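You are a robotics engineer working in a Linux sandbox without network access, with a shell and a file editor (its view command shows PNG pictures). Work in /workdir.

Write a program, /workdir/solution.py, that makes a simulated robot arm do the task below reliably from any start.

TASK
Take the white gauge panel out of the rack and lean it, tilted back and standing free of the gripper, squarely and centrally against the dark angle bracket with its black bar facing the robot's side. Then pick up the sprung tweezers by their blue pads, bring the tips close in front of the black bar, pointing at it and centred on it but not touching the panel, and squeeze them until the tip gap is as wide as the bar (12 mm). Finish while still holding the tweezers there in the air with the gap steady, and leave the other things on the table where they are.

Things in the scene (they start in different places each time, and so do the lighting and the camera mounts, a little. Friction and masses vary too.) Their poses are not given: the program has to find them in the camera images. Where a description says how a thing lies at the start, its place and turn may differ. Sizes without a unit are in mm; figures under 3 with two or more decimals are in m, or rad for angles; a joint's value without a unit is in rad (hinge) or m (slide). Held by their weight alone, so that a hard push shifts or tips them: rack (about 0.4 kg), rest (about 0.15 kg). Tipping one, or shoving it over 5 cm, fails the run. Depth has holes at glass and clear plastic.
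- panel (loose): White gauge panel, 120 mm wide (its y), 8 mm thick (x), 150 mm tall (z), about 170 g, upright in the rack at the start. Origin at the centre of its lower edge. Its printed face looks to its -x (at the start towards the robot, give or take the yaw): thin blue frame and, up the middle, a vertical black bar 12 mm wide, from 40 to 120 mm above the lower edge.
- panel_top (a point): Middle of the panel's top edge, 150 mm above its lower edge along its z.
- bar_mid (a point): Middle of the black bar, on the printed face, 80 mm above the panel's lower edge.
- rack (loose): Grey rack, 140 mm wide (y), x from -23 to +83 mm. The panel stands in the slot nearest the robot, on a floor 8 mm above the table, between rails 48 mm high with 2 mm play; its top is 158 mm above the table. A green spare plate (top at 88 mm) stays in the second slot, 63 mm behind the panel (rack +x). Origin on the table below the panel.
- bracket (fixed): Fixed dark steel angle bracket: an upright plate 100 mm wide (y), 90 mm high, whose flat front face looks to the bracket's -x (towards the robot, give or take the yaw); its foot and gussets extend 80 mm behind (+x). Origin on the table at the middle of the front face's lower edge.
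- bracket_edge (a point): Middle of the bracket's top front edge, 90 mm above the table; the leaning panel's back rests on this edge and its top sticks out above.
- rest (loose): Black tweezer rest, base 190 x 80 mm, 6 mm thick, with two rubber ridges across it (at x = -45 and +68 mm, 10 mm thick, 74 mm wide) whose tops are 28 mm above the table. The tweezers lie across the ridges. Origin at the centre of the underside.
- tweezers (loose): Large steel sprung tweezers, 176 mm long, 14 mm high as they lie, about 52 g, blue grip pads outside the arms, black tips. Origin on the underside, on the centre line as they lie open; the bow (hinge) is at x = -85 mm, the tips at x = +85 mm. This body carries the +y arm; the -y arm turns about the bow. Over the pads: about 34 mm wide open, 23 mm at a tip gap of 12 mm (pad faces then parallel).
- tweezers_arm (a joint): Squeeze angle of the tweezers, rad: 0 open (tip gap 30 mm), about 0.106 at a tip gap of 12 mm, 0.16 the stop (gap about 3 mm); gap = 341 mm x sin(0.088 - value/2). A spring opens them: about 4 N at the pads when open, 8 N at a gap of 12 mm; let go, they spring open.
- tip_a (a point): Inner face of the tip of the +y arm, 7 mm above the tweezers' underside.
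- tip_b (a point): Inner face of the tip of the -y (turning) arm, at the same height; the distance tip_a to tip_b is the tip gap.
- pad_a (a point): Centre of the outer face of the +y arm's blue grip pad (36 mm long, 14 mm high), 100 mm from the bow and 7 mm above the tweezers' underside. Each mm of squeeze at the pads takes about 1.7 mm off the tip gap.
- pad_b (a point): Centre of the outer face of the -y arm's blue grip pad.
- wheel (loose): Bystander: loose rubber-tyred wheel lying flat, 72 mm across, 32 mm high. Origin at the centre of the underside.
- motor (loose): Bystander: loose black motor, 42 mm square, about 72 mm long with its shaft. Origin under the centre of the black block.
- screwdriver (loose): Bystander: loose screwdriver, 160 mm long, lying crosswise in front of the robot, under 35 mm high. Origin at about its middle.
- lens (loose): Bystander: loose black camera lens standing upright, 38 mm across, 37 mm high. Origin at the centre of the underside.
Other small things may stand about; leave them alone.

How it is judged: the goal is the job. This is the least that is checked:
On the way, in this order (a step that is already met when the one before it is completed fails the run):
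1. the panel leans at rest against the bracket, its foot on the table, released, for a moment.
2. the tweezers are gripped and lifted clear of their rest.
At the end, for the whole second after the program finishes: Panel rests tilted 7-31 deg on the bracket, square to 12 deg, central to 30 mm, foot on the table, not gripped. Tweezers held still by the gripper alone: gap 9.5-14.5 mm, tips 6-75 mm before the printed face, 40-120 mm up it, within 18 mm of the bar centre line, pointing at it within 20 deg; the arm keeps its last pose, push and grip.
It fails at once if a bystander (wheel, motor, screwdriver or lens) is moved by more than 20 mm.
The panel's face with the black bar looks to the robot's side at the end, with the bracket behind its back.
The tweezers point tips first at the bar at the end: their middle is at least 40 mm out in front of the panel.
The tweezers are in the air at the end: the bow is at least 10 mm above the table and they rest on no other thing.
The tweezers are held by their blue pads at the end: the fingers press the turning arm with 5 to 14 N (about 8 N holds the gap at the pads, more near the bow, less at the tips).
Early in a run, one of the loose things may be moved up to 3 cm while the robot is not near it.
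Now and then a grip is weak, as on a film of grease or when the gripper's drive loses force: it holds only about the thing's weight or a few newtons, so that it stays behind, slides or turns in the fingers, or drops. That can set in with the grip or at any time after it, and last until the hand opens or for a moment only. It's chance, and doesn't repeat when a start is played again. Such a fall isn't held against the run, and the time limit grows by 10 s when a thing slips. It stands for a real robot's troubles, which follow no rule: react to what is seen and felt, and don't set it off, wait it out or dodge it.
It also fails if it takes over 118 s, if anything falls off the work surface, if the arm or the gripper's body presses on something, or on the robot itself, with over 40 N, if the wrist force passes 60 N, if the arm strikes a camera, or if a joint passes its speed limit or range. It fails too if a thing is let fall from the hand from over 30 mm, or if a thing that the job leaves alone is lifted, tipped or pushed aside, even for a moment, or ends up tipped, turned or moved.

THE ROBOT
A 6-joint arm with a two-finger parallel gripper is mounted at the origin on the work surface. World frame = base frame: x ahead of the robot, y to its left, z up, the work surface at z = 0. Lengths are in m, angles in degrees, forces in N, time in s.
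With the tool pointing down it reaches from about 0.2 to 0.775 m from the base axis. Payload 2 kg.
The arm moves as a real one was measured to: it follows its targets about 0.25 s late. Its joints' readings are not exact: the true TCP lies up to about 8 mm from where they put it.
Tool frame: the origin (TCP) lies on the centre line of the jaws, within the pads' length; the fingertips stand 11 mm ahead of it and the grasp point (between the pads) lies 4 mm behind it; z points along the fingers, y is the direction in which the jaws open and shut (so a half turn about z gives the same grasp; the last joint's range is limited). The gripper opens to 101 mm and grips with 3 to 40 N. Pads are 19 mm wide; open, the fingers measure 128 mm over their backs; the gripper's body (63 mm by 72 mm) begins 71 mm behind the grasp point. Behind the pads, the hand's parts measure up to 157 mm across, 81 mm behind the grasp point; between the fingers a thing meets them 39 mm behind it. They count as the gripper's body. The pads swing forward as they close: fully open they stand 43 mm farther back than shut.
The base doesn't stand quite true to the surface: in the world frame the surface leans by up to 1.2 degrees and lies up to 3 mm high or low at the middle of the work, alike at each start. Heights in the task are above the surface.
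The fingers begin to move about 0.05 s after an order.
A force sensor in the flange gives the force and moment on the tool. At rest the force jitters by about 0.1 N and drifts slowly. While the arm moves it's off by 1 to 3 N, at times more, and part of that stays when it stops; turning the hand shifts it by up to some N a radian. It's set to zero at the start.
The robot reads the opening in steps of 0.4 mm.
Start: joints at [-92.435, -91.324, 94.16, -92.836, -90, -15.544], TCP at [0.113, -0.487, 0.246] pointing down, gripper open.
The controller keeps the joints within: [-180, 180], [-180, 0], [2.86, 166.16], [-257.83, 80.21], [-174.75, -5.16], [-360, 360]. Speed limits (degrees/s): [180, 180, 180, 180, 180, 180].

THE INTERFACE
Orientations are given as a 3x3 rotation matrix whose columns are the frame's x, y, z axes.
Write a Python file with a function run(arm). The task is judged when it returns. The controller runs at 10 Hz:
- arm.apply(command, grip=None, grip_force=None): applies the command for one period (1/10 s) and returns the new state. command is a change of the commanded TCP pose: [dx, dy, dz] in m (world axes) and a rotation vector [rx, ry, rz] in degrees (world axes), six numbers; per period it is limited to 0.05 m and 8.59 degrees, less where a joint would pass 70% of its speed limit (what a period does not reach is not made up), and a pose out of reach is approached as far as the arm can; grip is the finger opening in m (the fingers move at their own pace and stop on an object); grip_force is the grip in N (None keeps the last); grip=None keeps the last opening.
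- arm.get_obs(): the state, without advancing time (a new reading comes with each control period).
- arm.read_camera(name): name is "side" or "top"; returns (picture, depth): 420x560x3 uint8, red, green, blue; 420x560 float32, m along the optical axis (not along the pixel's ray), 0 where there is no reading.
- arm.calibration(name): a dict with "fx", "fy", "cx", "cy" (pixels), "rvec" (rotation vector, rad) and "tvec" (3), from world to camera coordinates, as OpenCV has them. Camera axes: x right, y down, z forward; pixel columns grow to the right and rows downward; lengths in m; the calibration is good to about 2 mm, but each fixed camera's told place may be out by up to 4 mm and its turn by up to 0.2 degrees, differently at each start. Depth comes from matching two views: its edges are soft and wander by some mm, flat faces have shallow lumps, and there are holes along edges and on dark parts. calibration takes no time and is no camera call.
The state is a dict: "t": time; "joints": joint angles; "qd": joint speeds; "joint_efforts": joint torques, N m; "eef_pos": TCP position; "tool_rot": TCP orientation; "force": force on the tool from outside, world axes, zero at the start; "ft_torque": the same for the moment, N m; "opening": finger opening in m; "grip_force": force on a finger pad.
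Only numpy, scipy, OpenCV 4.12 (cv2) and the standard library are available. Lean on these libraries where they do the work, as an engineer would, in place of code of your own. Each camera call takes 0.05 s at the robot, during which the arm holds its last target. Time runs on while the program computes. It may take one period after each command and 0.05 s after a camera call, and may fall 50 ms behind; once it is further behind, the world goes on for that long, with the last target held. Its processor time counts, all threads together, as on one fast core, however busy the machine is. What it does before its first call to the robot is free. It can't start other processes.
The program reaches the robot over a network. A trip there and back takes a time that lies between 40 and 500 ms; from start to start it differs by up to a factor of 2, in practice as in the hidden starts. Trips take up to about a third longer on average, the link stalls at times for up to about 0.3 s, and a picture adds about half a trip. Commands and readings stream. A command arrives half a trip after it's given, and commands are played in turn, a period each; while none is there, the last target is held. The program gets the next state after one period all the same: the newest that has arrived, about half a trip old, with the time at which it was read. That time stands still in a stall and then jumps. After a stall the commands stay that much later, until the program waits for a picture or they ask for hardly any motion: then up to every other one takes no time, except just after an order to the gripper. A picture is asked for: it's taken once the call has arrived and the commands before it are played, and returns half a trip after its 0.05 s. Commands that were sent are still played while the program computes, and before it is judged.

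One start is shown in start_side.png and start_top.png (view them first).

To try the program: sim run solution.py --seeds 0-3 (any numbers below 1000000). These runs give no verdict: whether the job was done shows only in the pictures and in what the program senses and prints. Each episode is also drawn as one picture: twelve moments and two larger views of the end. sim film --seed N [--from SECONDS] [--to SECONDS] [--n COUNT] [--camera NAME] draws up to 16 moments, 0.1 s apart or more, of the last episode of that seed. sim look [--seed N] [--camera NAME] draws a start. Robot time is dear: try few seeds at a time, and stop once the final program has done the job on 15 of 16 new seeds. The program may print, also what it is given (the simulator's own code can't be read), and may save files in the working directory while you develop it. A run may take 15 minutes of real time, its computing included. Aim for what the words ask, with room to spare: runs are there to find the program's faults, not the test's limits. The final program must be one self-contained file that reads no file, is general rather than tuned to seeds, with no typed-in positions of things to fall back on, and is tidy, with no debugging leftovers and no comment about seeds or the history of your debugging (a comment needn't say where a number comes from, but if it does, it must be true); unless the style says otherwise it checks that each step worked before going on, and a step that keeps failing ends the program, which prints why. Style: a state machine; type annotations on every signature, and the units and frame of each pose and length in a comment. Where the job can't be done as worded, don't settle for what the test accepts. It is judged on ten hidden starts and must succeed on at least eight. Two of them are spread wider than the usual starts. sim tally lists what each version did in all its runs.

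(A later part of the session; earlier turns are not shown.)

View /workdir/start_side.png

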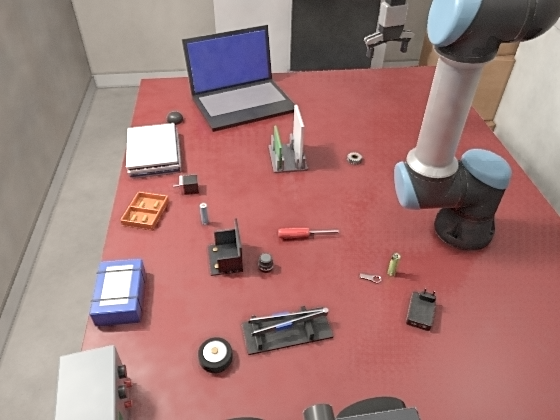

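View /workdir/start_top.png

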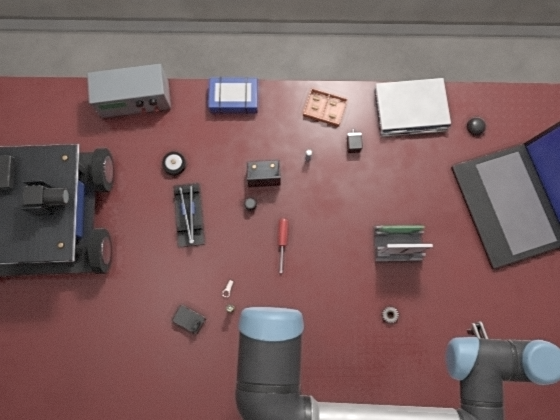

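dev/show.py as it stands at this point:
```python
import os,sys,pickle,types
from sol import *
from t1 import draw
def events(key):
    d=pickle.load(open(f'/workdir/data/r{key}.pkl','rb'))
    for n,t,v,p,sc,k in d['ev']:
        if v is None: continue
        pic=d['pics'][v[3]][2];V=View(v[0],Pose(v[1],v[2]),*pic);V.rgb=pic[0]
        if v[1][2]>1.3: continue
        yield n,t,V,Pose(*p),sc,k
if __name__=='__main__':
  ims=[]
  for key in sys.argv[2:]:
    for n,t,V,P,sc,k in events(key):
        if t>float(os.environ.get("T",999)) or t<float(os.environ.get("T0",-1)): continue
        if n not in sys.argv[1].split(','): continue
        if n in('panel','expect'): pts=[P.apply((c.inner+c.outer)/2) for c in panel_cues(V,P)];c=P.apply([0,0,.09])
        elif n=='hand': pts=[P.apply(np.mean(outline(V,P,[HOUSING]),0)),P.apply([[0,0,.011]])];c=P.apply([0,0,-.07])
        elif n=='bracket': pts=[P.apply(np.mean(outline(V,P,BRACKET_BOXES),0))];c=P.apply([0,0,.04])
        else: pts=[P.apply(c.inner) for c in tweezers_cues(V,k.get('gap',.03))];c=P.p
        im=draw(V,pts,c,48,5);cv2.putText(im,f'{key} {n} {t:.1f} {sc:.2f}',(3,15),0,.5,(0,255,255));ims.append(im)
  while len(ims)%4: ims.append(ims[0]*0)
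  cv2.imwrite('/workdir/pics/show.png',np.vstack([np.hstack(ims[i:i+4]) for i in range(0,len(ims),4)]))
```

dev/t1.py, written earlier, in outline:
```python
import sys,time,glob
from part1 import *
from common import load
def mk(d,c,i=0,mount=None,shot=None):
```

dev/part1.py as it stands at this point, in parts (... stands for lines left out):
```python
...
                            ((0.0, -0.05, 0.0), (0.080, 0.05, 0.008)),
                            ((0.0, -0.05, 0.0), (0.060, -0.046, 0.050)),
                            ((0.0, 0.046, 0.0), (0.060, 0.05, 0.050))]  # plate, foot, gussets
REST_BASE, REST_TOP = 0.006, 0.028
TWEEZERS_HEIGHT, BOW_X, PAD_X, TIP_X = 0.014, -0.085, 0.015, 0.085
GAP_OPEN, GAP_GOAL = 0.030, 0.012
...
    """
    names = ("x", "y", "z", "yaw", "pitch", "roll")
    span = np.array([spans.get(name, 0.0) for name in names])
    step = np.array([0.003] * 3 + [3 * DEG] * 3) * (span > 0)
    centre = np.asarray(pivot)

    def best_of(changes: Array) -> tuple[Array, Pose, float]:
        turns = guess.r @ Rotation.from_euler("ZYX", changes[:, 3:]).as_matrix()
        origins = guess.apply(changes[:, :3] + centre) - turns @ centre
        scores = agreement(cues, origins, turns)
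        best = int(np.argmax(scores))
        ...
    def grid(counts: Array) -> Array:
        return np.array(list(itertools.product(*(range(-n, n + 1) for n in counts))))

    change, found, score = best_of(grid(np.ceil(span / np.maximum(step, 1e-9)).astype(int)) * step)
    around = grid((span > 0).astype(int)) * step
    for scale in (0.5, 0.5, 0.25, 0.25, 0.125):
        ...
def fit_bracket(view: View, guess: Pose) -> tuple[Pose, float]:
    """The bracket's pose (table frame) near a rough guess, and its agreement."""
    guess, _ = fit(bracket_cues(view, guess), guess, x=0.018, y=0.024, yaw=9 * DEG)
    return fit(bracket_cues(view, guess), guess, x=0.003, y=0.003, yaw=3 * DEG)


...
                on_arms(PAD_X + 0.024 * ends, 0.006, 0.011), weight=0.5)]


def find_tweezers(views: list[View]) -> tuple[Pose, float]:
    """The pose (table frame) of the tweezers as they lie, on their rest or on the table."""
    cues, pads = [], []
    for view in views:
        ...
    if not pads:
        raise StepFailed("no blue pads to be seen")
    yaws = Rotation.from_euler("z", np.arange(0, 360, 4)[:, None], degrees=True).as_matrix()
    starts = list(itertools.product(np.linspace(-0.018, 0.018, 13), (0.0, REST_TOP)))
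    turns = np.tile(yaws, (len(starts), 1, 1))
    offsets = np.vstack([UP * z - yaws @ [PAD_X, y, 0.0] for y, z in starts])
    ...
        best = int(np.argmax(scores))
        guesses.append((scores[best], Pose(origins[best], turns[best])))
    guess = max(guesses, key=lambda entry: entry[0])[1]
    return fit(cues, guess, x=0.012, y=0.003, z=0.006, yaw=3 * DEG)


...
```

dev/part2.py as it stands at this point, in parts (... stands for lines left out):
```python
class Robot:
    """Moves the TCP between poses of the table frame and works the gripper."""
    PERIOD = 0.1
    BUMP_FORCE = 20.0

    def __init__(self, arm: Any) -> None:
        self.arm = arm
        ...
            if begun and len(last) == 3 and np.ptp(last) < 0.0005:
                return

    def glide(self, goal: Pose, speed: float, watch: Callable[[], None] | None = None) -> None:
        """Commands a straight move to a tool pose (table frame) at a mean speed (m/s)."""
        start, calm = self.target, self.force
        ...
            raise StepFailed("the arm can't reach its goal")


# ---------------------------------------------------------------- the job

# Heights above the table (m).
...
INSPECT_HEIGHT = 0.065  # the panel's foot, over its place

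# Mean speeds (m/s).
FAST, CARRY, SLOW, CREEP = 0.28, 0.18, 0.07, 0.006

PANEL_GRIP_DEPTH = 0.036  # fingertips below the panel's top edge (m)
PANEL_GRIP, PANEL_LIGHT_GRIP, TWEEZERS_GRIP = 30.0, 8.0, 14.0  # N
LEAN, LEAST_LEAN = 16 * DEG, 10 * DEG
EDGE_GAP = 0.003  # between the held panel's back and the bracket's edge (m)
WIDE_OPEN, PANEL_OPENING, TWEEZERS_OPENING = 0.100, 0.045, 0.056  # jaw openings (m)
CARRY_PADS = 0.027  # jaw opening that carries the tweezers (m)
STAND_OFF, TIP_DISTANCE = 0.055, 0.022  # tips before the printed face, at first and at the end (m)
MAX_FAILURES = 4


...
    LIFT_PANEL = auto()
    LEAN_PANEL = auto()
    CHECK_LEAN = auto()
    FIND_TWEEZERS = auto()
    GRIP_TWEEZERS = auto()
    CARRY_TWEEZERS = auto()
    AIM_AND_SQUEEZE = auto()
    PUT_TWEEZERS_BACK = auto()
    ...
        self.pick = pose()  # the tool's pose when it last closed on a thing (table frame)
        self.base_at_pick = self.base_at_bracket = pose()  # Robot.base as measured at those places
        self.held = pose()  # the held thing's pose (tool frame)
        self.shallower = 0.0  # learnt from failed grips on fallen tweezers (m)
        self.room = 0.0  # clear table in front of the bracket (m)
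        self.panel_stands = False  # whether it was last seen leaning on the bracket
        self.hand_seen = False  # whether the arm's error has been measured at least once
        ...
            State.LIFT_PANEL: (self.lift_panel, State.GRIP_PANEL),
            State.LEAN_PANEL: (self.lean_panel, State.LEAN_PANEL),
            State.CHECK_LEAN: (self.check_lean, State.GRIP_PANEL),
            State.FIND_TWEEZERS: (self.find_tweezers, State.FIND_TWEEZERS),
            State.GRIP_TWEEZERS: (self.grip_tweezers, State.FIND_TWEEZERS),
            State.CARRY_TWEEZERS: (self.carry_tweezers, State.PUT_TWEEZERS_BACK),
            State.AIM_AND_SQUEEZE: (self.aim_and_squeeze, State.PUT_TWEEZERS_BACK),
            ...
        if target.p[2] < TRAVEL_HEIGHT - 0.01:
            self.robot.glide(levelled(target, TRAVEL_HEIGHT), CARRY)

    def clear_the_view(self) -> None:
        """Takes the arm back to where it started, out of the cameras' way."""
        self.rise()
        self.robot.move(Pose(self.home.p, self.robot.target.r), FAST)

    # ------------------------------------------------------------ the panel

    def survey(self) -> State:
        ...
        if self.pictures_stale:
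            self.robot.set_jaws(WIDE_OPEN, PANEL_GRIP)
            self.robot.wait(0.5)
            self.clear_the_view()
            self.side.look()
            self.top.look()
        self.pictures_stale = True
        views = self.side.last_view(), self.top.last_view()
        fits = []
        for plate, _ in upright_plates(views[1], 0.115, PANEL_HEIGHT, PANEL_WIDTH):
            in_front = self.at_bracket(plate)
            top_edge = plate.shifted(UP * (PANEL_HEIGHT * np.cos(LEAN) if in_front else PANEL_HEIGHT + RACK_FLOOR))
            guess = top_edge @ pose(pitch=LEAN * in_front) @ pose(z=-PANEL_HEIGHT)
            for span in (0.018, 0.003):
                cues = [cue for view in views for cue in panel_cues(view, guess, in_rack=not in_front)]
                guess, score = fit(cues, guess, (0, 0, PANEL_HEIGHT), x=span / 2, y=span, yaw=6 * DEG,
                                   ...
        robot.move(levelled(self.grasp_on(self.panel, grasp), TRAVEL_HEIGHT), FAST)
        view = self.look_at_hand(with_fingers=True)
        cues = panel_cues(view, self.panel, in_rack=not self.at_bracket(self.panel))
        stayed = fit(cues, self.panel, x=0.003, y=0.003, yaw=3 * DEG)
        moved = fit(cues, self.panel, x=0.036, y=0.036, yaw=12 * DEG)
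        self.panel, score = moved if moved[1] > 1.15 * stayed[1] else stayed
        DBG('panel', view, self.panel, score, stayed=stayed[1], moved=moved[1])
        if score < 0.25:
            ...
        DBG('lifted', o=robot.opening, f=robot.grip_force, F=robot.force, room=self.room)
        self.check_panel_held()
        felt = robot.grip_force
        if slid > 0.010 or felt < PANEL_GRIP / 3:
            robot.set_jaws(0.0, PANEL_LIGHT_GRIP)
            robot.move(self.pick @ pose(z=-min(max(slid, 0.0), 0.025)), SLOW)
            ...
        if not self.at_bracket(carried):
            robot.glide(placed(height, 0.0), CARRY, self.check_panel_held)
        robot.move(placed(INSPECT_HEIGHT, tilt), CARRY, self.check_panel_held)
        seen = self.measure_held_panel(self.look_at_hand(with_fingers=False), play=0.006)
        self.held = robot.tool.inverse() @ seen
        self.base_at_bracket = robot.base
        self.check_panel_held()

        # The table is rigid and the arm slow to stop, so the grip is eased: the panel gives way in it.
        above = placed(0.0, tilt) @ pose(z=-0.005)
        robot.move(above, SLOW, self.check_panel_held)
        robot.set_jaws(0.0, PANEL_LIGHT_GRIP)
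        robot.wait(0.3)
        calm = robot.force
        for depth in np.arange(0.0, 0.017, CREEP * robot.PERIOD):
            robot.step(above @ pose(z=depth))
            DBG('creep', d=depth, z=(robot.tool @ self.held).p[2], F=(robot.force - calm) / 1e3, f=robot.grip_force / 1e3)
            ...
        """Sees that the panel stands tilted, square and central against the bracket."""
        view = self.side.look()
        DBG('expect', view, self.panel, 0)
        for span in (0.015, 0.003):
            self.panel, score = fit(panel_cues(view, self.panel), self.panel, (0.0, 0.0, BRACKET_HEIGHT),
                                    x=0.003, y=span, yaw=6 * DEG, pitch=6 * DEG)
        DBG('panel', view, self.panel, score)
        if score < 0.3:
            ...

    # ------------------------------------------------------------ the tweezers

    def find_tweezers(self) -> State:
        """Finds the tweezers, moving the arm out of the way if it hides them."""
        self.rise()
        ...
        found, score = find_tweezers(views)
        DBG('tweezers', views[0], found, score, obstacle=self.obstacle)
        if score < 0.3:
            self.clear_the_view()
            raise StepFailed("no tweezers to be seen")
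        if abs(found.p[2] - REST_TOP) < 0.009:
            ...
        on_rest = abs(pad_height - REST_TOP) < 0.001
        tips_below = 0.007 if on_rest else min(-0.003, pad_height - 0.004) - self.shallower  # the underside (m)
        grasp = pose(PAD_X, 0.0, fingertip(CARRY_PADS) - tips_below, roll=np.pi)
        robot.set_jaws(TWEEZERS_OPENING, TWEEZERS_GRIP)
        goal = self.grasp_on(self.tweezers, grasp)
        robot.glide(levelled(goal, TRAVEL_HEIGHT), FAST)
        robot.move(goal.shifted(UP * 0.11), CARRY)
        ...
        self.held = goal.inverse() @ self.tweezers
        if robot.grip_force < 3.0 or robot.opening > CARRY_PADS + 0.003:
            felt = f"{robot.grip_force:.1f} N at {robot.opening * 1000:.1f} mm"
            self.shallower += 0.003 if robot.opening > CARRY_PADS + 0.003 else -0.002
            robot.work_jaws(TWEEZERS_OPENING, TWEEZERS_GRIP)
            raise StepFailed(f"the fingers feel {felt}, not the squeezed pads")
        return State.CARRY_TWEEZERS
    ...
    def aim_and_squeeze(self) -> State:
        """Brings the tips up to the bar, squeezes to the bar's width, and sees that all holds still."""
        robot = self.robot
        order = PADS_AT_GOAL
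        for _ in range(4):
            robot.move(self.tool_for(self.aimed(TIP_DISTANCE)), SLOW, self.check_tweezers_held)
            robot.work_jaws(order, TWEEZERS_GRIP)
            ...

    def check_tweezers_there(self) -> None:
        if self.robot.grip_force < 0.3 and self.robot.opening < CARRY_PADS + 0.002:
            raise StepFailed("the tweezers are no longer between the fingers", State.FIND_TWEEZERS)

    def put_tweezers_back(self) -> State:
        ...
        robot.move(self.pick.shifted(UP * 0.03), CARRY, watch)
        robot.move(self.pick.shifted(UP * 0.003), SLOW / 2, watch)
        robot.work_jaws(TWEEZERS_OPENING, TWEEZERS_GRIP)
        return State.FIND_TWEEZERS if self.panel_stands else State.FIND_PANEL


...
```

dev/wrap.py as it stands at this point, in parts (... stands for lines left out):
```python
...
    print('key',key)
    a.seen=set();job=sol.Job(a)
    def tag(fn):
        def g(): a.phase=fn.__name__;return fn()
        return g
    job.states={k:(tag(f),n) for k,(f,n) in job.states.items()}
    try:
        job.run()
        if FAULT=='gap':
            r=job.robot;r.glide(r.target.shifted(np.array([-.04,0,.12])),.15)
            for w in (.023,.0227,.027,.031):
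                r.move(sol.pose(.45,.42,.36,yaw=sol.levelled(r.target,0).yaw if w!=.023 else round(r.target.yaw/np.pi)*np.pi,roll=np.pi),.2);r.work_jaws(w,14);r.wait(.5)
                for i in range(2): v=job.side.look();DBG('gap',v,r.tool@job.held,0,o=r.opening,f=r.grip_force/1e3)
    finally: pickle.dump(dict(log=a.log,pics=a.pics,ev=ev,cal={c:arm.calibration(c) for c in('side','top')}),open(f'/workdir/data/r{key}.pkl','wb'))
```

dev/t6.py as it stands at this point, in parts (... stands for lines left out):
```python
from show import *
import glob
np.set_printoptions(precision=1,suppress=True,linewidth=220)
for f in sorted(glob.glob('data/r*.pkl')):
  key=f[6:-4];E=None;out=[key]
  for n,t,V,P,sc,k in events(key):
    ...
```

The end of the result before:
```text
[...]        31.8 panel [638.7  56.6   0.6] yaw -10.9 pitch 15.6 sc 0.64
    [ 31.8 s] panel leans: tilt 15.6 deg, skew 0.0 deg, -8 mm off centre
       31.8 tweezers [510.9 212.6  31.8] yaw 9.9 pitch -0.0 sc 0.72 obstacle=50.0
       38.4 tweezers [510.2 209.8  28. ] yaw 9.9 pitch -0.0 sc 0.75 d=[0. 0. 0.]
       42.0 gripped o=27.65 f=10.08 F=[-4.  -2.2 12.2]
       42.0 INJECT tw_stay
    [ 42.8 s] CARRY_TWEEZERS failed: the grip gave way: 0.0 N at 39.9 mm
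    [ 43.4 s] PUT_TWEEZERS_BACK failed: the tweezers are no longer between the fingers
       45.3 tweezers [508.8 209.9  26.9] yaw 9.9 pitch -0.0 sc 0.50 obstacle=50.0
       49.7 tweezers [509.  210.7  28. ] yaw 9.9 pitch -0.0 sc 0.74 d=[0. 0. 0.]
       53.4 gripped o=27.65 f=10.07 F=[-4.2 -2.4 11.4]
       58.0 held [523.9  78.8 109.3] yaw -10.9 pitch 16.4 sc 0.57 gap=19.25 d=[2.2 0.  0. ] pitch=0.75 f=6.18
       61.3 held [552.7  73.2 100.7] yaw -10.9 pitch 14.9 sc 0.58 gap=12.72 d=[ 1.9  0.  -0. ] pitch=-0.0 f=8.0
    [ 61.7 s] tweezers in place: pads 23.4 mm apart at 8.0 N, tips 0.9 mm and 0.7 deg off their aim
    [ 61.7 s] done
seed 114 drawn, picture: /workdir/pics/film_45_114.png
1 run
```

```bash
cd /workdir; sim film --seed 110 --from 14.5 --to 17.5 --n 12 --camera side; cat > dev/t7.py <<'E'
from show import *
from t1 import draw
ims=[]
for n,t,V,P,sc,k in events(28584):
    if n!='gap': continue
    out=[]
    for x in (.055,.065,.074):
        ys=np.arange(-.025,.025,.0001);pr=np.mean([V.sample(V.green,P.apply(np.c_[np.full_like(ys,x+d),ys,np.full_like(ys,.014)])[None])[0] for d in np.linspace(-.004,.004,9)],0)
        from scipy.signal import find_peaks
        i,pp=find_peaks(pr,prominence=15);i=np.sort(i[np.argsort(-pr[i])[:2]]);out.append(round(np.ptp(ys[i])*1e3,1))
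    print(round(k['o']*1e3,1),out);ims.append(draw(V,[],P.apply([.03,0,0]),60,4))
cv2.imwrite('pics/show.png',np.hstack(ims[::2]))
for n,t,V,P,sc,k in events(28584):
    if n=='tweezers':
      out=[]
      for x in (.055,.065,.074):
        pr=np.mean([V.sample(V.green,P.apply(np.c_[np.full_like(ys,x+d),ys,np.full_like(ys,.014)])[None])[0] for d in np.linspace(-.004,.004,9)],0)
        i,pp=find_peaks(pr,prominence=15);i=np.sort(i[np.argsort(-pr[i])[:2]]);out.append(round(np.ptp(ys[i])*1e3,1))
      print('open',out)
E
python3 dev/t7.py; ls -t pics | head -3
```

View /workdir/pics/film_41_110.png

View /workdir/pics/film_44_113.png

View /workdir/pics/show.png

```text
picture: /workdir/pics/part_0_110.png
23.4 [np.float64(14.4), np.float64(0.0), np.float64(0.0)]
23.4 [np.float64(14.3), np.float64(0.0), np.float64(0.0)]
23.0 [np.float64(23.8), np.float64(0.0), np.float64(0.0)]
23.0 [np.float64(23.7), np.float64(0.0), np.float64(0.0)]
27.3 [np.float64(19.6), np.float64(19.8), np.float64(21.5)]
27.3 [np.float64(19.3), np.float64(19.8), np.float64(21.5)]
31.1 [np.float64(25.2), np.float64(25.4), np.float64(27.1)]
31.1 [np.float64(25.2), np.float64(25.4), np.float64(27.1)]
open [np.float64(27.9), np.float64(29.4), np.float64(30.8)]
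open [np.float64(28.0), np.float64(29.5), np.float64(31.1)]
show.png
part_0_110.png
film_45_114.png
```

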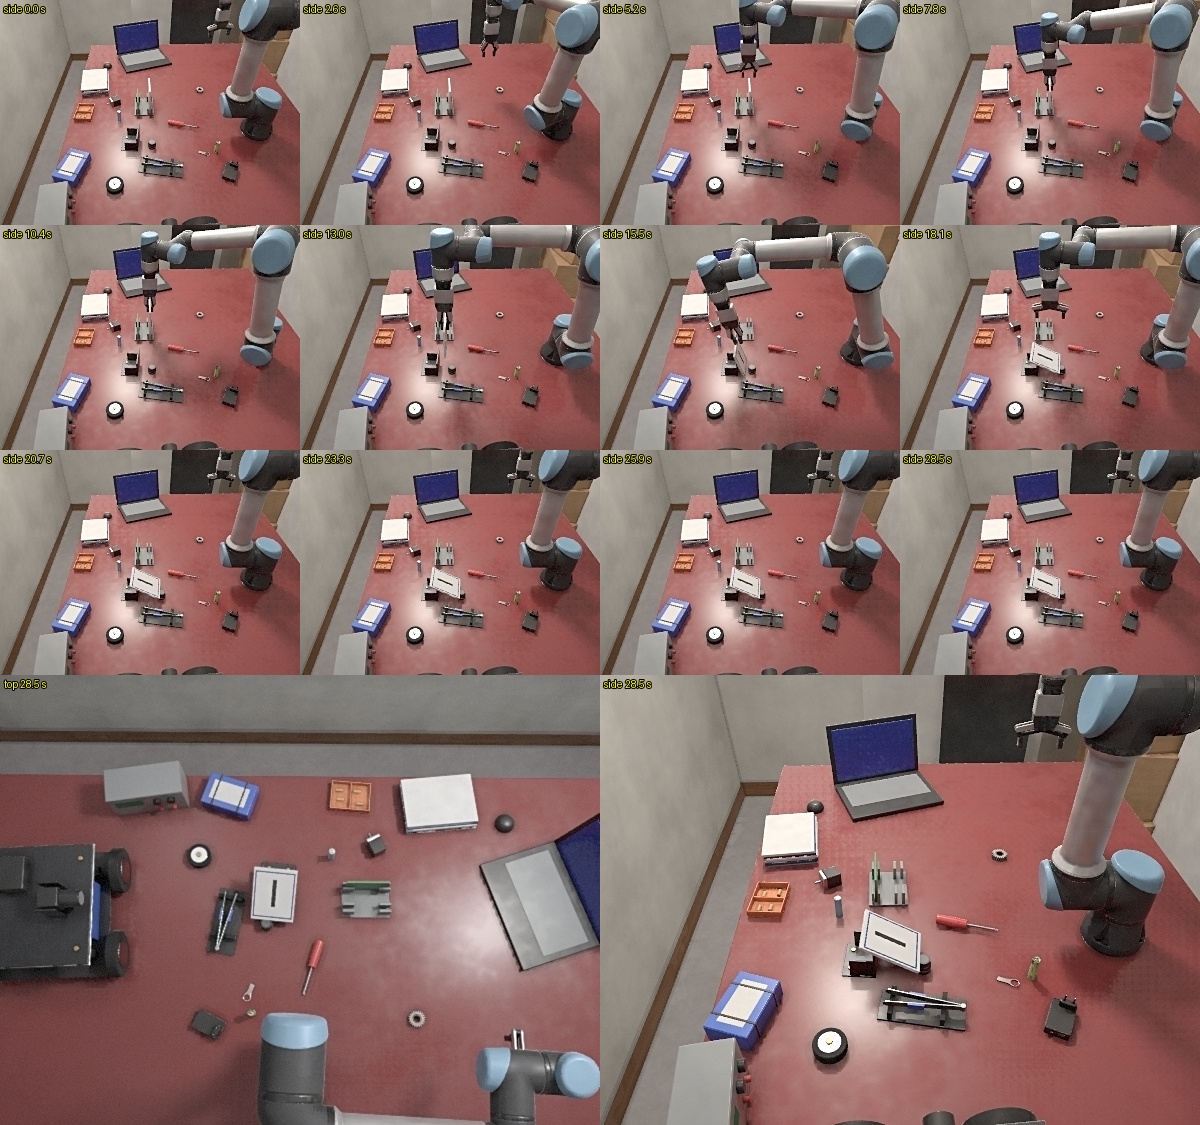

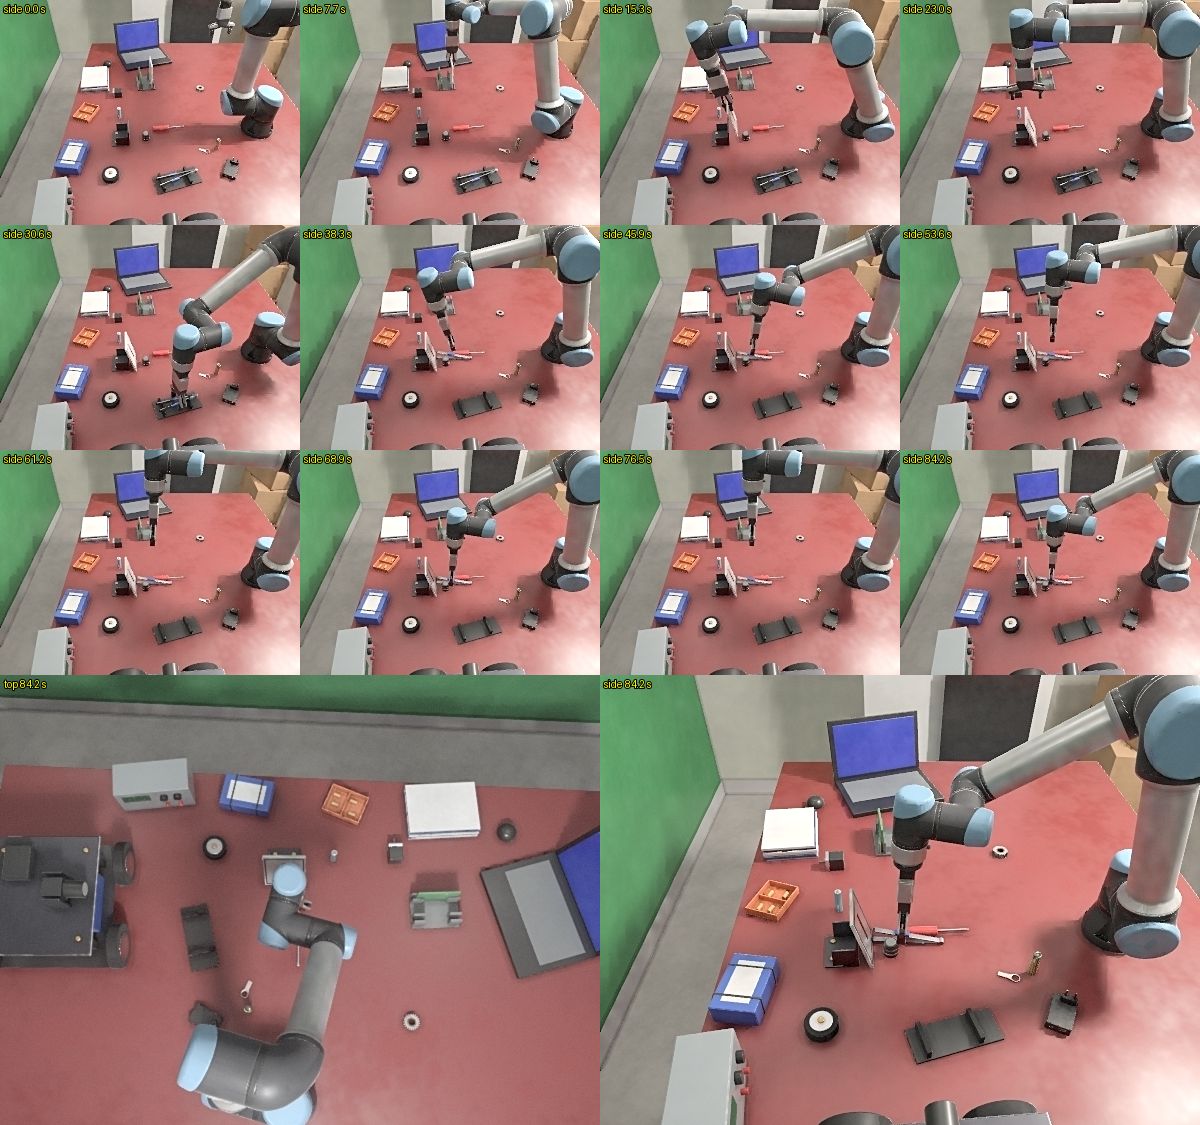

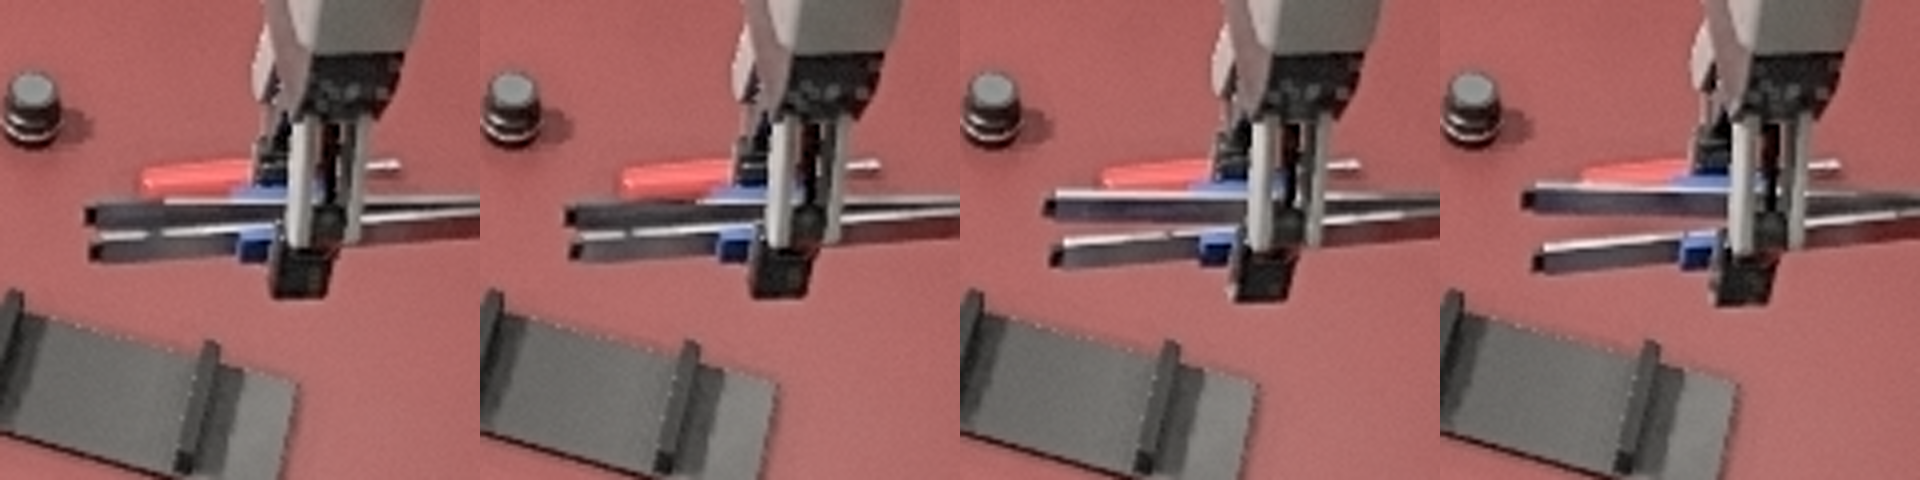

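```bash
cd /workdir; python3 - <<'E'
def rep(a,b):
    global s
    assert a in s,a
    s=s.replace(a,b)
def cut(a,b,new):
    global s
    i=s.index(a);j=s.index(b,i);s=s[:i]+new+s[j:]
s=open('dev/part1.py').read()
rep("step = np.array([0.003] * 3 + [3 * DEG] * 3) * (span > 0)","step = np.minimum([0.003] * 3 + [3 * DEG] * 3, span)")
rep("    def best_of(changes: Array) -> tuple[Array, Pose, float]:\n","    def best_of(changes: Array) -> tuple[Array, Pose, float]:\n        changes = np.clip(changes, -span, span)\n")
rep("grid(np.ceil(span / np.maximum(step, 1e-9)).astype(int))","grid(np.round(span / np.maximum(step, 1e-9)).astype(int))")
rep("return fit(bracket_cues(view, guess), guess, x=0.003, y=0.003, yaw=3 * DEG)","return fit(bracket_cues(view, guess), guess, x=0.006, y=0.006, yaw=6 * DEG)")
rep('''def find_tweezers(views: list[View]) -> tuple[Pose, float]:
    """The pose (table frame) of the tweezers as they lie, on their rest or on the table."""''','''def find_tweezers(views: list[View], heights: Sequence[float]) -> tuple[Pose, float]:
    """The pose (table frame) of the tweezers lying at about one of some heights (m), and its agreement."""''')
rep("13), (0.0, REST_TOP)))","13), heights))")
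rep("return fit(cues, guess, x=0.012, y=0.003, z=0.006, yaw=3 * DEG)","return fit(cues, guess, x=0.015, y=0.006, z=0.006, yaw=6 * DEG)")
rep("REST_BASE, REST_TOP = 0.006, 0.028","REST_TOP = 0.028")
s+='''

def beside_pads(views: list[View], tweezers: Pose, shift: float) -> int:
    """How many seen points stand in the way of fingers put down a shift (m) from the pads' middle."""
    x, y, z = tweezers.inverse().apply(np.vstack([view.cloud.reshape(-1, 3) for view in views])).T
    under_fingers = (np.abs(x - PAD_X - shift) < FINGER_HALF_WIDTH + 0.002) & (np.abs(np.abs(y) - 0.031) < 0.008)
    return int(np.sum(under_fingers & (TWEEZERS_HEIGHT + 0.005 < z) & (z < 0.15)))
'''
open('dev/part1.py','w').write(s)

s=open('dev/part2.py').read()
rep("    BUMP_FORCE = 20.0\n","    BUMP_FORCE = 18.0\n")
cut("    def glide(","# ---------------------------------------------------------------- the job",'''    def guarded_step(self, goal: Pose | None, limit: float) -> None:
        """Like step, but backs off and fails if the force on the tool passes a limit (N)."""
        before = self.tool
        self.step(goal)
        if np.linalg.norm(self.force) > limit:
            self.step(before @ pose(z=-0.003))
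            self.wait(1.0)
            raise StepFailed("the hand bumped into something")

    def glide(self, goal: Pose, speed: float, watch: Callable[[], None] | None = None) -> None:
        """Commands a straight move to a tool pose (table frame) at a mean speed (m/s)."""
        start, limit = self.target, max(self.BUMP_FORCE, np.linalg.norm(self.force) + 6.0)
        shift, turn = goal.p - start.p, turn_between(start, goal)
        distance = np.linalg.norm(shift)
        duration = max(distance / speed, np.linalg.norm(turn) / (45 * DEG), 2.5 * np.sqrt(distance), 0.2)
        for phase in np.linspace(0, np.pi, int(np.ceil(duration / self.PERIOD)) + 1)[1:]:
            share = (1 - np.cos(phase)) / 2
            turned = Rotation.from_rotvec(share * turn).as_matrix() @ start.r
            self.guarded_step(Pose(start.p + share * shift, turned), limit)
            if watch:
                watch()

    def settle(self) -> bool:
        """Waits for the arm to arrive; False if it doesn't."""
        for _ in range(20):
            if np.linalg.norm(self.tool.p - self.target.p) < 0.0008 \\
                    and np.linalg.norm(turn_between(self.tool, self.target)) < 0.4 * DEG:
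                return True
            self.guarded_step(None, self.BUMP_FORCE)
        return False

    def move(self, goal: Pose, speed: float, watch: Callable[[], None] | None = None) -> None:
        """Moves to a tool pose (table frame) at a mean speed (m/s) and makes sure of arriving."""
        for _ in range(2):
            self.glide(goal, speed, watch)
            if self.settle():
                return
            self.command = self.base.inverse() @ self.tool  # the controller dropped part of the motion
        if np.linalg.norm(self.tool.p - goal.p) > 0.005:
            raise StepFailed("the arm can't reach its goal")


''')
rep("30.0, 8.0, 14.0","20.0, 8.0, 14.0")
rep("felt < PANEL_GRIP / 3","felt < PANEL_GRIP / 2")
rep("0.28, 0.18, 0.07, 0.006","0.28, 0.18, 0.07, 0.007")
rep("@ pose(z=-0.005)","@ pose(z=-0.008)");rep("np.arange(0.0, 0.017,","np.arange(0.0, 0.020,")
rep("play=0.006","play=0.009")
rep("1.15 * stayed[1]","1.05 * stayed[1]")
rep("stayed = fit(cues, self.panel, x=0.003, y=0.003, yaw=3 * DEG)","stayed = fit(cues, self.panel, x=0.006, y=0.006, yaw=3 * DEG)")
rep("x=0.003, y=span, yaw=6 * DEG, pitch=6 * DEG)","x=0.006, y=span, yaw=6 * DEG, pitch=6 * DEG)")
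rep("        for span in (0.015, 0.003):","        for span in (0.036, 0.003):")
rep("for plate, _ in upright_plates(views[1], 0.115, PANEL_HEIGHT, PANEL_WIDTH):","for plate in [plate for view in views for plate, _ in upright_plates(view, 0.115, PANEL_HEIGHT, PANEL_WIDTH)]:")
rep("for span in (0.018, 0.003):","for span in (0.024, 0.006):")
rep("    FIND_TWEEZERS = auto()\n","    FIND_TWEEZERS = auto()\n    FIND_TWEEZERS_AGAIN = auto()\n")
rep("""            State.FIND_TWEEZERS: (self.find_tweezers, State.FIND_TWEEZERS),
            State.GRIP_TWEEZERS: (self.grip_tweezers, State.FIND_TWEEZERS),""","""            State.FIND_TWEEZERS: (self.find_tweezers, State.FIND_TWEEZERS_AGAIN),
            State.FIND_TWEEZERS_AGAIN: (self.find_tweezers_again, State.FIND_TWEEZERS_AGAIN),
            State.GRIP_TWEEZERS: (self.grip_tweezers, State.FIND_TWEEZERS_AGAIN),""")
rep('fingers", State.FIND_TWEEZERS)','fingers", State.FIND_TWEEZERS_AGAIN)')
rep("return State.FIND_TWEEZERS if self.panel_stands","return State.FIND_TWEEZERS_AGAIN if self.panel_stands")
cut("    def clear_the_view","    # ------------------------------------------------------------ the panel",'''    def stand_back(self, place: Sequence[float]) -> None:
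        """Takes the hand, at travel height, to a place (x, y in m, table frame) out of the cameras' way."""
        self.rise()
        self.robot.move(pose(*place, TRAVEL_HEIGHT, yaw=self.robot.target.yaw, roll=np.pi), FAST)

''')
rep("            self.clear_the_view()\n            self.side.look()","            self.stand_back(ASIDE)\n            self.stand_back(self.home.p[:2])\n            self.side.look()")
rep("MAX_FAILURES = 4","ASIDE = (0.38, -0.40)  # TCP x, y (m, table frame) from which the arm hides nothing ahead of it or to its left\nMAX_FAILURES = 4")
cut("    def find_tweezers(self)","        robot.set_jaws(TWEEZERS_OPENING",'''    def locate_tweezers(self, heights: Sequence[float]) -> None:
        """Finds the tweezers at about one of some heights (m), and a place on the pads for the fingers."""
        views = [self.side.look(), self.top.look()]
        found, score = find_tweezers(views, heights)
        DBG('tweezers', views[0], found, score, obstacle=self.obstacle)
        if score < 0.3:
            raise StepFailed("no tweezers to be seen")
        self.on_rest, self.grip_x = abs(found.p[2] - REST_TOP) < 0.009, PAD_X
        if self.on_rest:
            lying = pose(*found.p[:2], REST_TOP, yaw=found.yaw)
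            (from_side, side_score), (from_top, top_score) = (
                fit(tweezers_cues(view, GAP_OPEN), lying, x=0.009, y=0.009, yaw=3 * DEG) for view in views)
            self.tweezers = from_side if side_score > min(top_score, 0.45) else from_top
            if min(side_score, top_score) > 0.45:
                self.top.mount = self.top.mount.shifted(from_side.p - from_top.p)
            return
        cues = [cue for view in views for cue in tweezers_cues(view, GAP_OPEN)]
        self.tweezers, _ = fit(cues, found, x=0.006, y=0.006, z=0.009, yaw=3 * DEG, pitch=15 * DEG)
        DBG('fallen', views[0], self.tweezers, _, n=[beside_pads(views, self.tweezers, x) / 1e3 for x in (0, -.009, .009)])
        free = [shift for shift in (0.0, -0.009, 0.009) if beside_pads(views, self.tweezers, shift) < 5]
        if not free:
            raise StepFailed("the tweezers lie too close to another thing for the fingers to reach the pads")
        self.grip_x += free[0]

    def find_tweezers(self) -> State:
        """Finds the tweezers on their rest."""
        self.locate_tweezers([REST_TOP])
        return State.GRIP_TWEEZERS

    def find_tweezers_again(self) -> State:
        """Finds the tweezers wherever they lie now, which takes a free view for both cameras."""
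        self.stand_back(ASIDE)
        self.locate_tweezers([0.0, 0.012, REST_TOP])
        return State.GRIP_TWEEZERS

    def grip_tweezers(self) -> State:
        """Grips the blue pads from above, squeezing only part of the way."""
        robot = self.robot
        # The fingertips' z (m, tweezers frame): past the underside on the rest, else clear of the table.
        tips = -0.007 if self.on_rest else max(0.003, 0.004 - self.tweezers.apply((PAD_X, 0.0, 0.0))[2])
        grasp = pose(self.grip_x, 0.0, tips + fingertip(CARRY_PADS), roll=np.pi)
        opening = TWEEZERS_OPENING if self.on_rest else TWEEZERS_OPENING - 0.008
''')
rep("        robot.set_jaws(TWEEZERS_OPENING, TWEEZERS_GRIP)\n        goal","        robot.set_jaws(opening, TWEEZERS_GRIP)\n        goal")
rep("""            self.shallower += 0.003 if robot.opening > CARRY_PADS + 0.003 else -0.002
            robot.work_jaws(TWEEZERS_OPENING,""","""            robot.work_jaws(opening,""")
rep("        self.shallower = 0.0  # learnt from failed grips on fallen tweezers (m)\n","        self.grip_x = PAD_X  # where the fingers take the tweezers (m, tweezers frame)\n        self.on_rest = True  # whether the tweezers were found on their rest\n")
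rep("        order = PADS_AT_GOAL\n","        order = PADS_AT_GOAL - PAD_GIVE\n")
rep("STAND_OFF, TIP","PAD_GIVE = 0.0004  # by how much the tweezers' spring holds the jaws wider than ordered (m)\nSTAND_OFF, TIP")
open('dev/part2.py','w').write(s)
s=open('dev/wrap.py').read()
rep("        def g(): a.phase=fn.__name__;return fn()","""        def g():
            a.phase=fn.__name__
            if FAULT=='offset' and a.phase=='lean_panel' and not a.done:
                b=job.bracket;job.bracket=b@sol.pose(y=-.026);a.done=True
                try: return fn()
                finally: job.bracket=b
            if FAULT=='offset' and a.phase=='check_lean' and not a.active: a.active=True;return sol.State.FIND_PANEL
            if FAULT=='moved' and a.phase=='grip_panel': job.panel=job.panel.shifted(np.array([.018,-.024,0]))
            if FAULT=='moved' and a.phase=='grip_tweezers': job.tweezers=job.tweezers.shifted(np.array([-.018,-.024,0]))
            return fn()""")
open('dev/wrap.py','w').write(s)
E
cat dev/part1.py dev/part2.py > dev/sol.py
cat > dev/t8.py <<'E'
from show import *
import glob
np.set_printoptions(precision=1,suppress=True,linewidth=220)
for f in sorted(glob.glob('data/r*.pkl')):
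  key=f[6:-4]
  for n,t,V,P,sc,k in events(key):
    if n=='panel' and 'stayed' in k and 'd' not in k:
        out=[]
        for d in ((.03,0),(-.03,0),(0,.03),(0,-.03),(0,.015),(0,0)):
            G=P.shifted(np.array([*d,0]));c=panel_cues(V,G,in_rack=True);a=fit(c,G,x=.006,y=.006,yaw=.05);b=fit(c,G,x=.036,y=.036,yaw=.2)
            r=b if b[1]>1.05*a[1] else a;out.append(round(float(np.linalg.norm(r[0].p-P.p))*1e3))
        print(key,out);break
E
python3 dev/t8.py
t(){ echo $1 > dev/fault; echo "=== $1"; sim run dev/wrap.py --seeds $2 | grep -v -E 'expect|bracket \[| hand '; }
t offset 115; t moved 114; t tw_drop_bar 116; t tw_drop 117
```

```text
10601 [1, 1, 0, 1, 9, 0]
17326 [1, 2, 1, 1, 1, 1]
28584 [0, 0, 0, 0, 0, 0]
28876 [7, 8, 8, 7, 8, 6]
36301 [0, 0, 0, 1, 9, 0]
37787 [3, 1, 1, 2, 2, 3]
41496 [11, 11, 6, 11, 11, 6]
43196 [1, 0, 0, 0, 0, 0]
43479 [0, 2, 1, 1, 1, 2]
47304 [0, 0, 1, 1, 0, 0]
58870 [1, 1, 1, 1, 1, 0]
59511 [1, 1, 0, 0, 0, 0]
73141 [1, 0, 2, 2, 9, 0]
75992 [0, 0, 0, 0, 8, 1]
77877 [0, 1, 0, 1, 1, 0]
87778 [1, 0, 1, 1, 1, 0]
88310 [1, 2, 2, 0, 2, 2]
88930 [4, 0, 0, 4, 0, 0]
98277 [1, 1, 1, 1, 0, 1]
=== offset
seed 115: ran (80.56 s, 0.89 s of it while the program computed)
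  peaks (forces smoothed over 0.04 s; joint_speed as a share of its limit): {'wrist_N': 20.32, 'joint_speed': 0.47}
  printed:
    key 57223
        0.0 panel [ 536.8 -264.1    8. ] yaw 12.8 pitch -0.0 sc 0.61
        5.9 panel [ 537.2 -262.5    8. ] yaw 12.8 pitch -0.0 sc 0.67 stayed=0.67 moved=0.67
        9.3 gripped o=7.3 f=17.74 F=[ 1.1 -1.   0.9]
       12.6 panel [ 538.4 -262.1   35.4] yaw 12.8 pitch 0.6 sc 0.60 d=[ 1.4 -0.   2.6] pitch=0.62 stayed=0.6 moved=0.49
       12.6 lifted o=7.3 f=17.31 F=[ 0.2  0.3 -2.1] room=59.0
       17.8 panel [545.3   2.5  68.1] yaw -7.2 pitch 14.9 sc 0.61 d=[-3.9  0.   0.8] pitch=0.62 stayed=0.61 moved=0.52
       22.0 creep d=14.0 z=2.18 F=[ 0.7 -1.9  5.7] f=10.51
       31.7 panel [549.1  -1.3  -0.9] yaw -6.6 pitch 16.7 sc 0.55
       31.7 panel [550.1  -3.6  -1.3] yaw -5.8 pitch 16.4 sc 0.61
    [ 31.7 s] CHECK_LEAN failed: the panel leans badly: tilt 16.4 deg, skew 1.4 deg, -32 mm off centre
       39.4 panel [550.1  -3.6  -1.3] yaw -5.8 pitch 16.4 sc 0.62 stayed=0.62 moved=0.62
       43.0 gripped o=7.3 f=19.82 F=[1.4 0.8 0.8]
       46.2 panel [555.1  -4.1  21.6] yaw -5.8 pitch 17.0 sc 0.59 d=[-1.6  0.  -1.5] pitch=0.62 stayed=0.59 moved=0.54
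       46.2 lifted o=7.3 f=19.52 F=[ 1.5  0.4 -1.6] room=12.0
       49.5 panel [562.4  25.4  63.3] yaw -7.2 pitch 8.2 sc 0.61 d=[ 0.   0.  -1.9] pitch=0.0 stayed=0.61 moved=0.59
       54.6 creep d=18.9 z=-3.89 F=[-0.1  1.5  6.6] f=9.47
       58.2 panel [562.5  30.    0.9] yaw -6.1 pitch 11.9 sc 0.62
    [ 58.2 s] panel leans: tilt 11.9 deg, skew 1.1 deg, 3 mm off centre
       58.2 tweezers [458.4 232.1  28.4] yaw -0.4 pitch -0.0 sc 0.63 obstacle=50.0
       65.9 tweezers [459.9 231.7  28. ] yaw -0.4 pitch -0.0 sc 0.69 d=[-0.4 -0.4  0. ]
       69.8 gripped o=27.65 f=9.18 F=[ 1.3  0.7 10.6]
       74.7 held [438.4  43.  101.4] yaw -6.1 pitch 10.8 sc 0.55 gap=19.25 d=[ 1.1 -0.   0. ] pitch=-1.13 f=6.06
       78.2 held [468.3  39.8  93.2] yaw -6.1 pitch 13.8 sc 0.54 gap=12.07 d=[ 0.8 -0.  -2.6] pitch=0.75 f=7.91
    [ 78.7 s] tweezers in place: pads 23.0 mm apart at 7.9 N, tips 5.0 mm and 1.9 deg off their aim
    [ 78.7 s] done
seed 115 drawn, picture: /workdir/pics/film_46_115.png
1 run
=== moved
seed 114: ran (46.17 s, 0.23 s of it while the program computed)
  peaks (forces smoothed over 0.04 s; joint_speed as a share of its limit): {'wrist_N': 20.54, 'joint_speed': 0.42}
  printed:
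    key 36301
        0.0 panel [ 444.3 -367.3    8. ] yaw 8.6 pitch -0.0 sc 0.60
        5.2 panel [ 443.2 -370.3    8. ] yaw 8.6 pitch -0.0 sc 0.66 stayed=0.04 moved=0.66
        8.7 gripped o=7.3 f=18.07 F=[ 0.2 -0.1  0.4]
       11.8 panel [ 443.4 -370.1   33.2] yaw 8.6 pitch 1.0 sc 0.57 d=[0.4 0.  0.4] pitch=1.0 stayed=0.57 moved=0.5
       11.8 lifted o=7.3 f=17.64 F=[-0.5  0.2 -2. ] room=59.0
       18.2 panel [633.6  66.8  70.6] yaw -10.9 pitch 14.7 sc 0.65 d=[-5.8 -0.   1.1] pitch=0.5 stayed=0.65 moved=0.55
       21.7 creep d=9.1 z=5.64 F=[ 0.9 -1.4  6.3] f=10.25
       25.3 panel [639.4  59.2   0.6] yaw -11.3 pitch 15.2 sc 0.64
    [ 25.3 s] panel leans: tilt 15.2 deg, skew -0.4 deg, -6 mm off centre
       25.3 tweezers [510.8 212.5  31.8] yaw 9.9 pitch -0.0 sc 0.72 obstacle=50.0
       32.0 tweezers [510.8 209.9  28. ] yaw 9.9 pitch -0.0 sc 0.74 d=[19.  24.2  0. ]
       35.8 gripped o=27.65 f=9.52 F=[-3.9 -1.8 11.4]
       40.5 held [522.6  82.7 107.5] yaw -11.3 pitch 16.8 sc 0.57 gap=19.25 d=[ 1.1  0.  -1.5] pitch=1.5 f=6.12
       43.9 held [554.7  76.2 100.8] yaw -11.3 pitch 13.4 sc 0.59 gap=12.07 d=[ 2.2 -0.   0. ] pitch=-0.38 f=7.98
    [ 44.4 s] tweezers in place: pads 23.0 mm apart at 8.0 N, tips 3.9 mm and 1.9 deg off their aim
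    [ 44.4 s] done
seed 114 drawn, picture: /workdir/pics/film_47_114.png
1 run
=== tw_drop_bar
seed 116: ran (64.91 s, 0.47 s of it while the program computed)
  peaks (forces smoothed over 0.04 s; joint_speed as a share of its limit): {'wrist_N': 20.12, 'joint_speed': 0.27}
  printed:
    key 93582
        0.0 panel [ 376.8 -343.9    8. ] yaw 18.3 pitch -0.0 sc 0.61
        4.8 panel [ 376.2 -345.7    8. ] yaw 17.9 pitch -0.0 sc 0.66 stayed=0.66 moved=0.66
        8.1 gripped o=7.3 f=17.68 F=[ 0.5 -0.8  1.4]
       10.9 panel [ 377.1 -345.2   32.1] yaw 17.9 pitch -0.2 sc 0.57 d=[ 1.   0.  -0.8] pitch=-0.25 stayed=0.57 moved=0.49
       10.9 lifted o=7.3 f=17.33 F=[ 0.2  0.3 -1.4] room=59.0
       16.5 panel [624.4 -48.7  68.9] yaw -7.6 pitch 14.9 sc 0.70 d=[-3.9  0.   0. ] pitch=0.62 stayed=0.7 moved=0.58
       20.3 creep d=11.9 z=2.82 F=[ 0.5 -2.  11.3] f=11.01
       23.6 panel [631.5 -55.6   0.7] yaw -7.2 pitch 14.9 sc 0.70
    [ 23.6 s] panel leans: tilt 14.9 deg, skew 0.4 deg, -4 mm off centre
       23.6 tweezers [543.4 215.5  29.1] yaw -8.8 pitch -0.0 sc 0.68 obstacle=50.0
       30.2 tweezers [542.9 214.8  28. ] yaw -8.8 pitch -0.0 sc 0.75 d=[-0.4  0.1  0. ]
       34.0 gripped o=27.65 f=9.52 F=[-2.3  2.  11.9]
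       39.2 held [514.  -40.9 108.9] yaw -7.2 pitch 15.3 sc 0.56 gap=19.25 d=[ 1.9 -0.   1.1] pitch=0.38 f=6.04
       40.6 INJECT tw_drop_bar
    [ 42.4 s] AIM_AND_SQUEEZE failed: the grip gave way: 0.0 N at 22.7 mm
    [ 42.6 s] PUT_TWEEZERS_BACK failed: the tweezers are no longer between the fingers
       46.3 tweezers [540.4 -40.4   0.4] yaw -6.1 pitch -0.0 sc 0.59 obstacle=50.0
       46.3 fallen [540.7 -40.8   0.4] yaw -5.8 pitch -0.4 sc 0.59 n=[0. 0. 0.]
       52.1 tweezers [540.4 -40.8   0.4] yaw -5.8 pitch -0.4 sc 0.65 d=[-0.4  0.  -0. ]
       55.7 gripped o=27.65 f=8.58 F=[-2.1  2.9 10.4]
       59.6 held [512.4 -40.7 107.7] yaw -7.2 pitch 16.4 sc 0.56 gap=19.25 d=[ 0.8 -0.  -0.8] pitch=1.5 f=5.99
       62.7 held [543.  -44.6  99.3] yaw -7.2 pitch 15.6 sc 0.57 gap=12.07 d=[ 0.4 -0.  -1.5] pitch=2.25 f=7.78
    [ 63.1 s] tweezers in place: pads 23.0 mm apart at 7.8 N, tips 1.8 mm and 0.8 deg off their aim
    [ 63.1 s] done
seed 116 drawn, picture: /workdir/pics/film_48_116.png
1 run
=== tw_drop
seed 117: ran (58.88 s, 0.38 s of it while the program computed)
  peaks (forces smoothed over 0.04 s; joint_speed as a share of its limit): {'wrist_N': 19.78, 'joint_speed': 0.33}
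  printed:
    key 7952
        0.0 panel [ 548.2 -384.1    8. ] yaw -6.4 pitch -0.0 sc 0.54
        4.8 panel [ 546.8 -386.2    8. ] yaw -4.9 pitch -0.0 sc 0.55 stayed=0.55 moved=0.55
        8.1 gripped o=7.3 f=19.64 F=[-1.4  0.   2. ]
       11.0 panel [ 547.  -386.1   29.8] yaw -4.9 pitch -0.1 sc 0.45 d=[ 0.3  0.  -3. ] pitch=-0.12 stayed=0.45 moved=0.47
       11.0 lifted o=7.3 f=19.04 F=[-1.4 -1.3 -2.1] room=59.0
       16.5 panel [577.9 -29.8  68. ] yaw -4.9 pitch 14.1 sc 0.48 d=[-0.4  0.  -0.4] pitch=-0.13 stayed=0.48 moved=0.41
       20.4 creep d=12.6 z=1.38 F=[ 1.3 -0.4  5. ] f=9.41
       23.7 panel [582.2 -32.9   0.9] yaw -2.6 pitch 14.9 sc 0.59
    [ 23.7 s] panel leans: tilt 14.9 deg, skew 2.3 deg, -4 mm off centre
       23.7 tweezers [478.3 267.3  29.5] yaw -7.3 pitch -0.0 sc 0.71 obstacle=50.0
       30.1 tweezers [477.5 266.6  28. ] yaw -6.9 pitch -0.0 sc 0.74 d=[ 0.7 -0.1  0. ]
       33.6 gripped o=27.65 f=9.35 F=[-1.4  3.6 11.5]
       36.0 INJECT tw_drop
    [ 36.8 s] CARRY_TWEEZERS failed: the grip gave way: 0.0 N at 39.9 mm
    [ 37.4 s] PUT_TWEEZERS_BACK failed: the tweezers are no longer between the fingers
       40.8 tweezers [463.6 -13.3   0.8] yaw -2.9 pitch -0.0 sc 0.64 obstacle=50.0
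       40.8 fallen [463.6 -13.3   0.8] yaw -2.5 pitch -0.4 sc 0.64 n=[0. 0. 0.]
       46.4 tweezers [463.3 -13.3   0.7] yaw -2.5 pitch -0.4 sc 0.65 d=[-0.4  0.  -0. ]
       49.8 gripped o=27.65 f=8.65 F=[-1.5  5.   9.3]
       53.7 held [464.8 -28.4 104.4] yaw -2.6 pitch 16.0 sc 0.61 gap=19.25 d=[ 4.1 -0.  -3.4] pitch=1.13 f=6.16
       56.6 held [494.  -29.7 100.1] yaw -2.6 pitch 15.6 sc 0.62 gap=12.07 d=[ 4.5 -0.  -3.4] pitch=1.88 f=8.08
    [ 57.2 s] tweezers in place: pads 23.0 mm apart at 8.1 N, tips 1.0 mm and 0.8 deg off their aim
    [ 57.2 s] done
seed 117 drawn, picture: /workdir/pics/film_49_117.png
1 run
```

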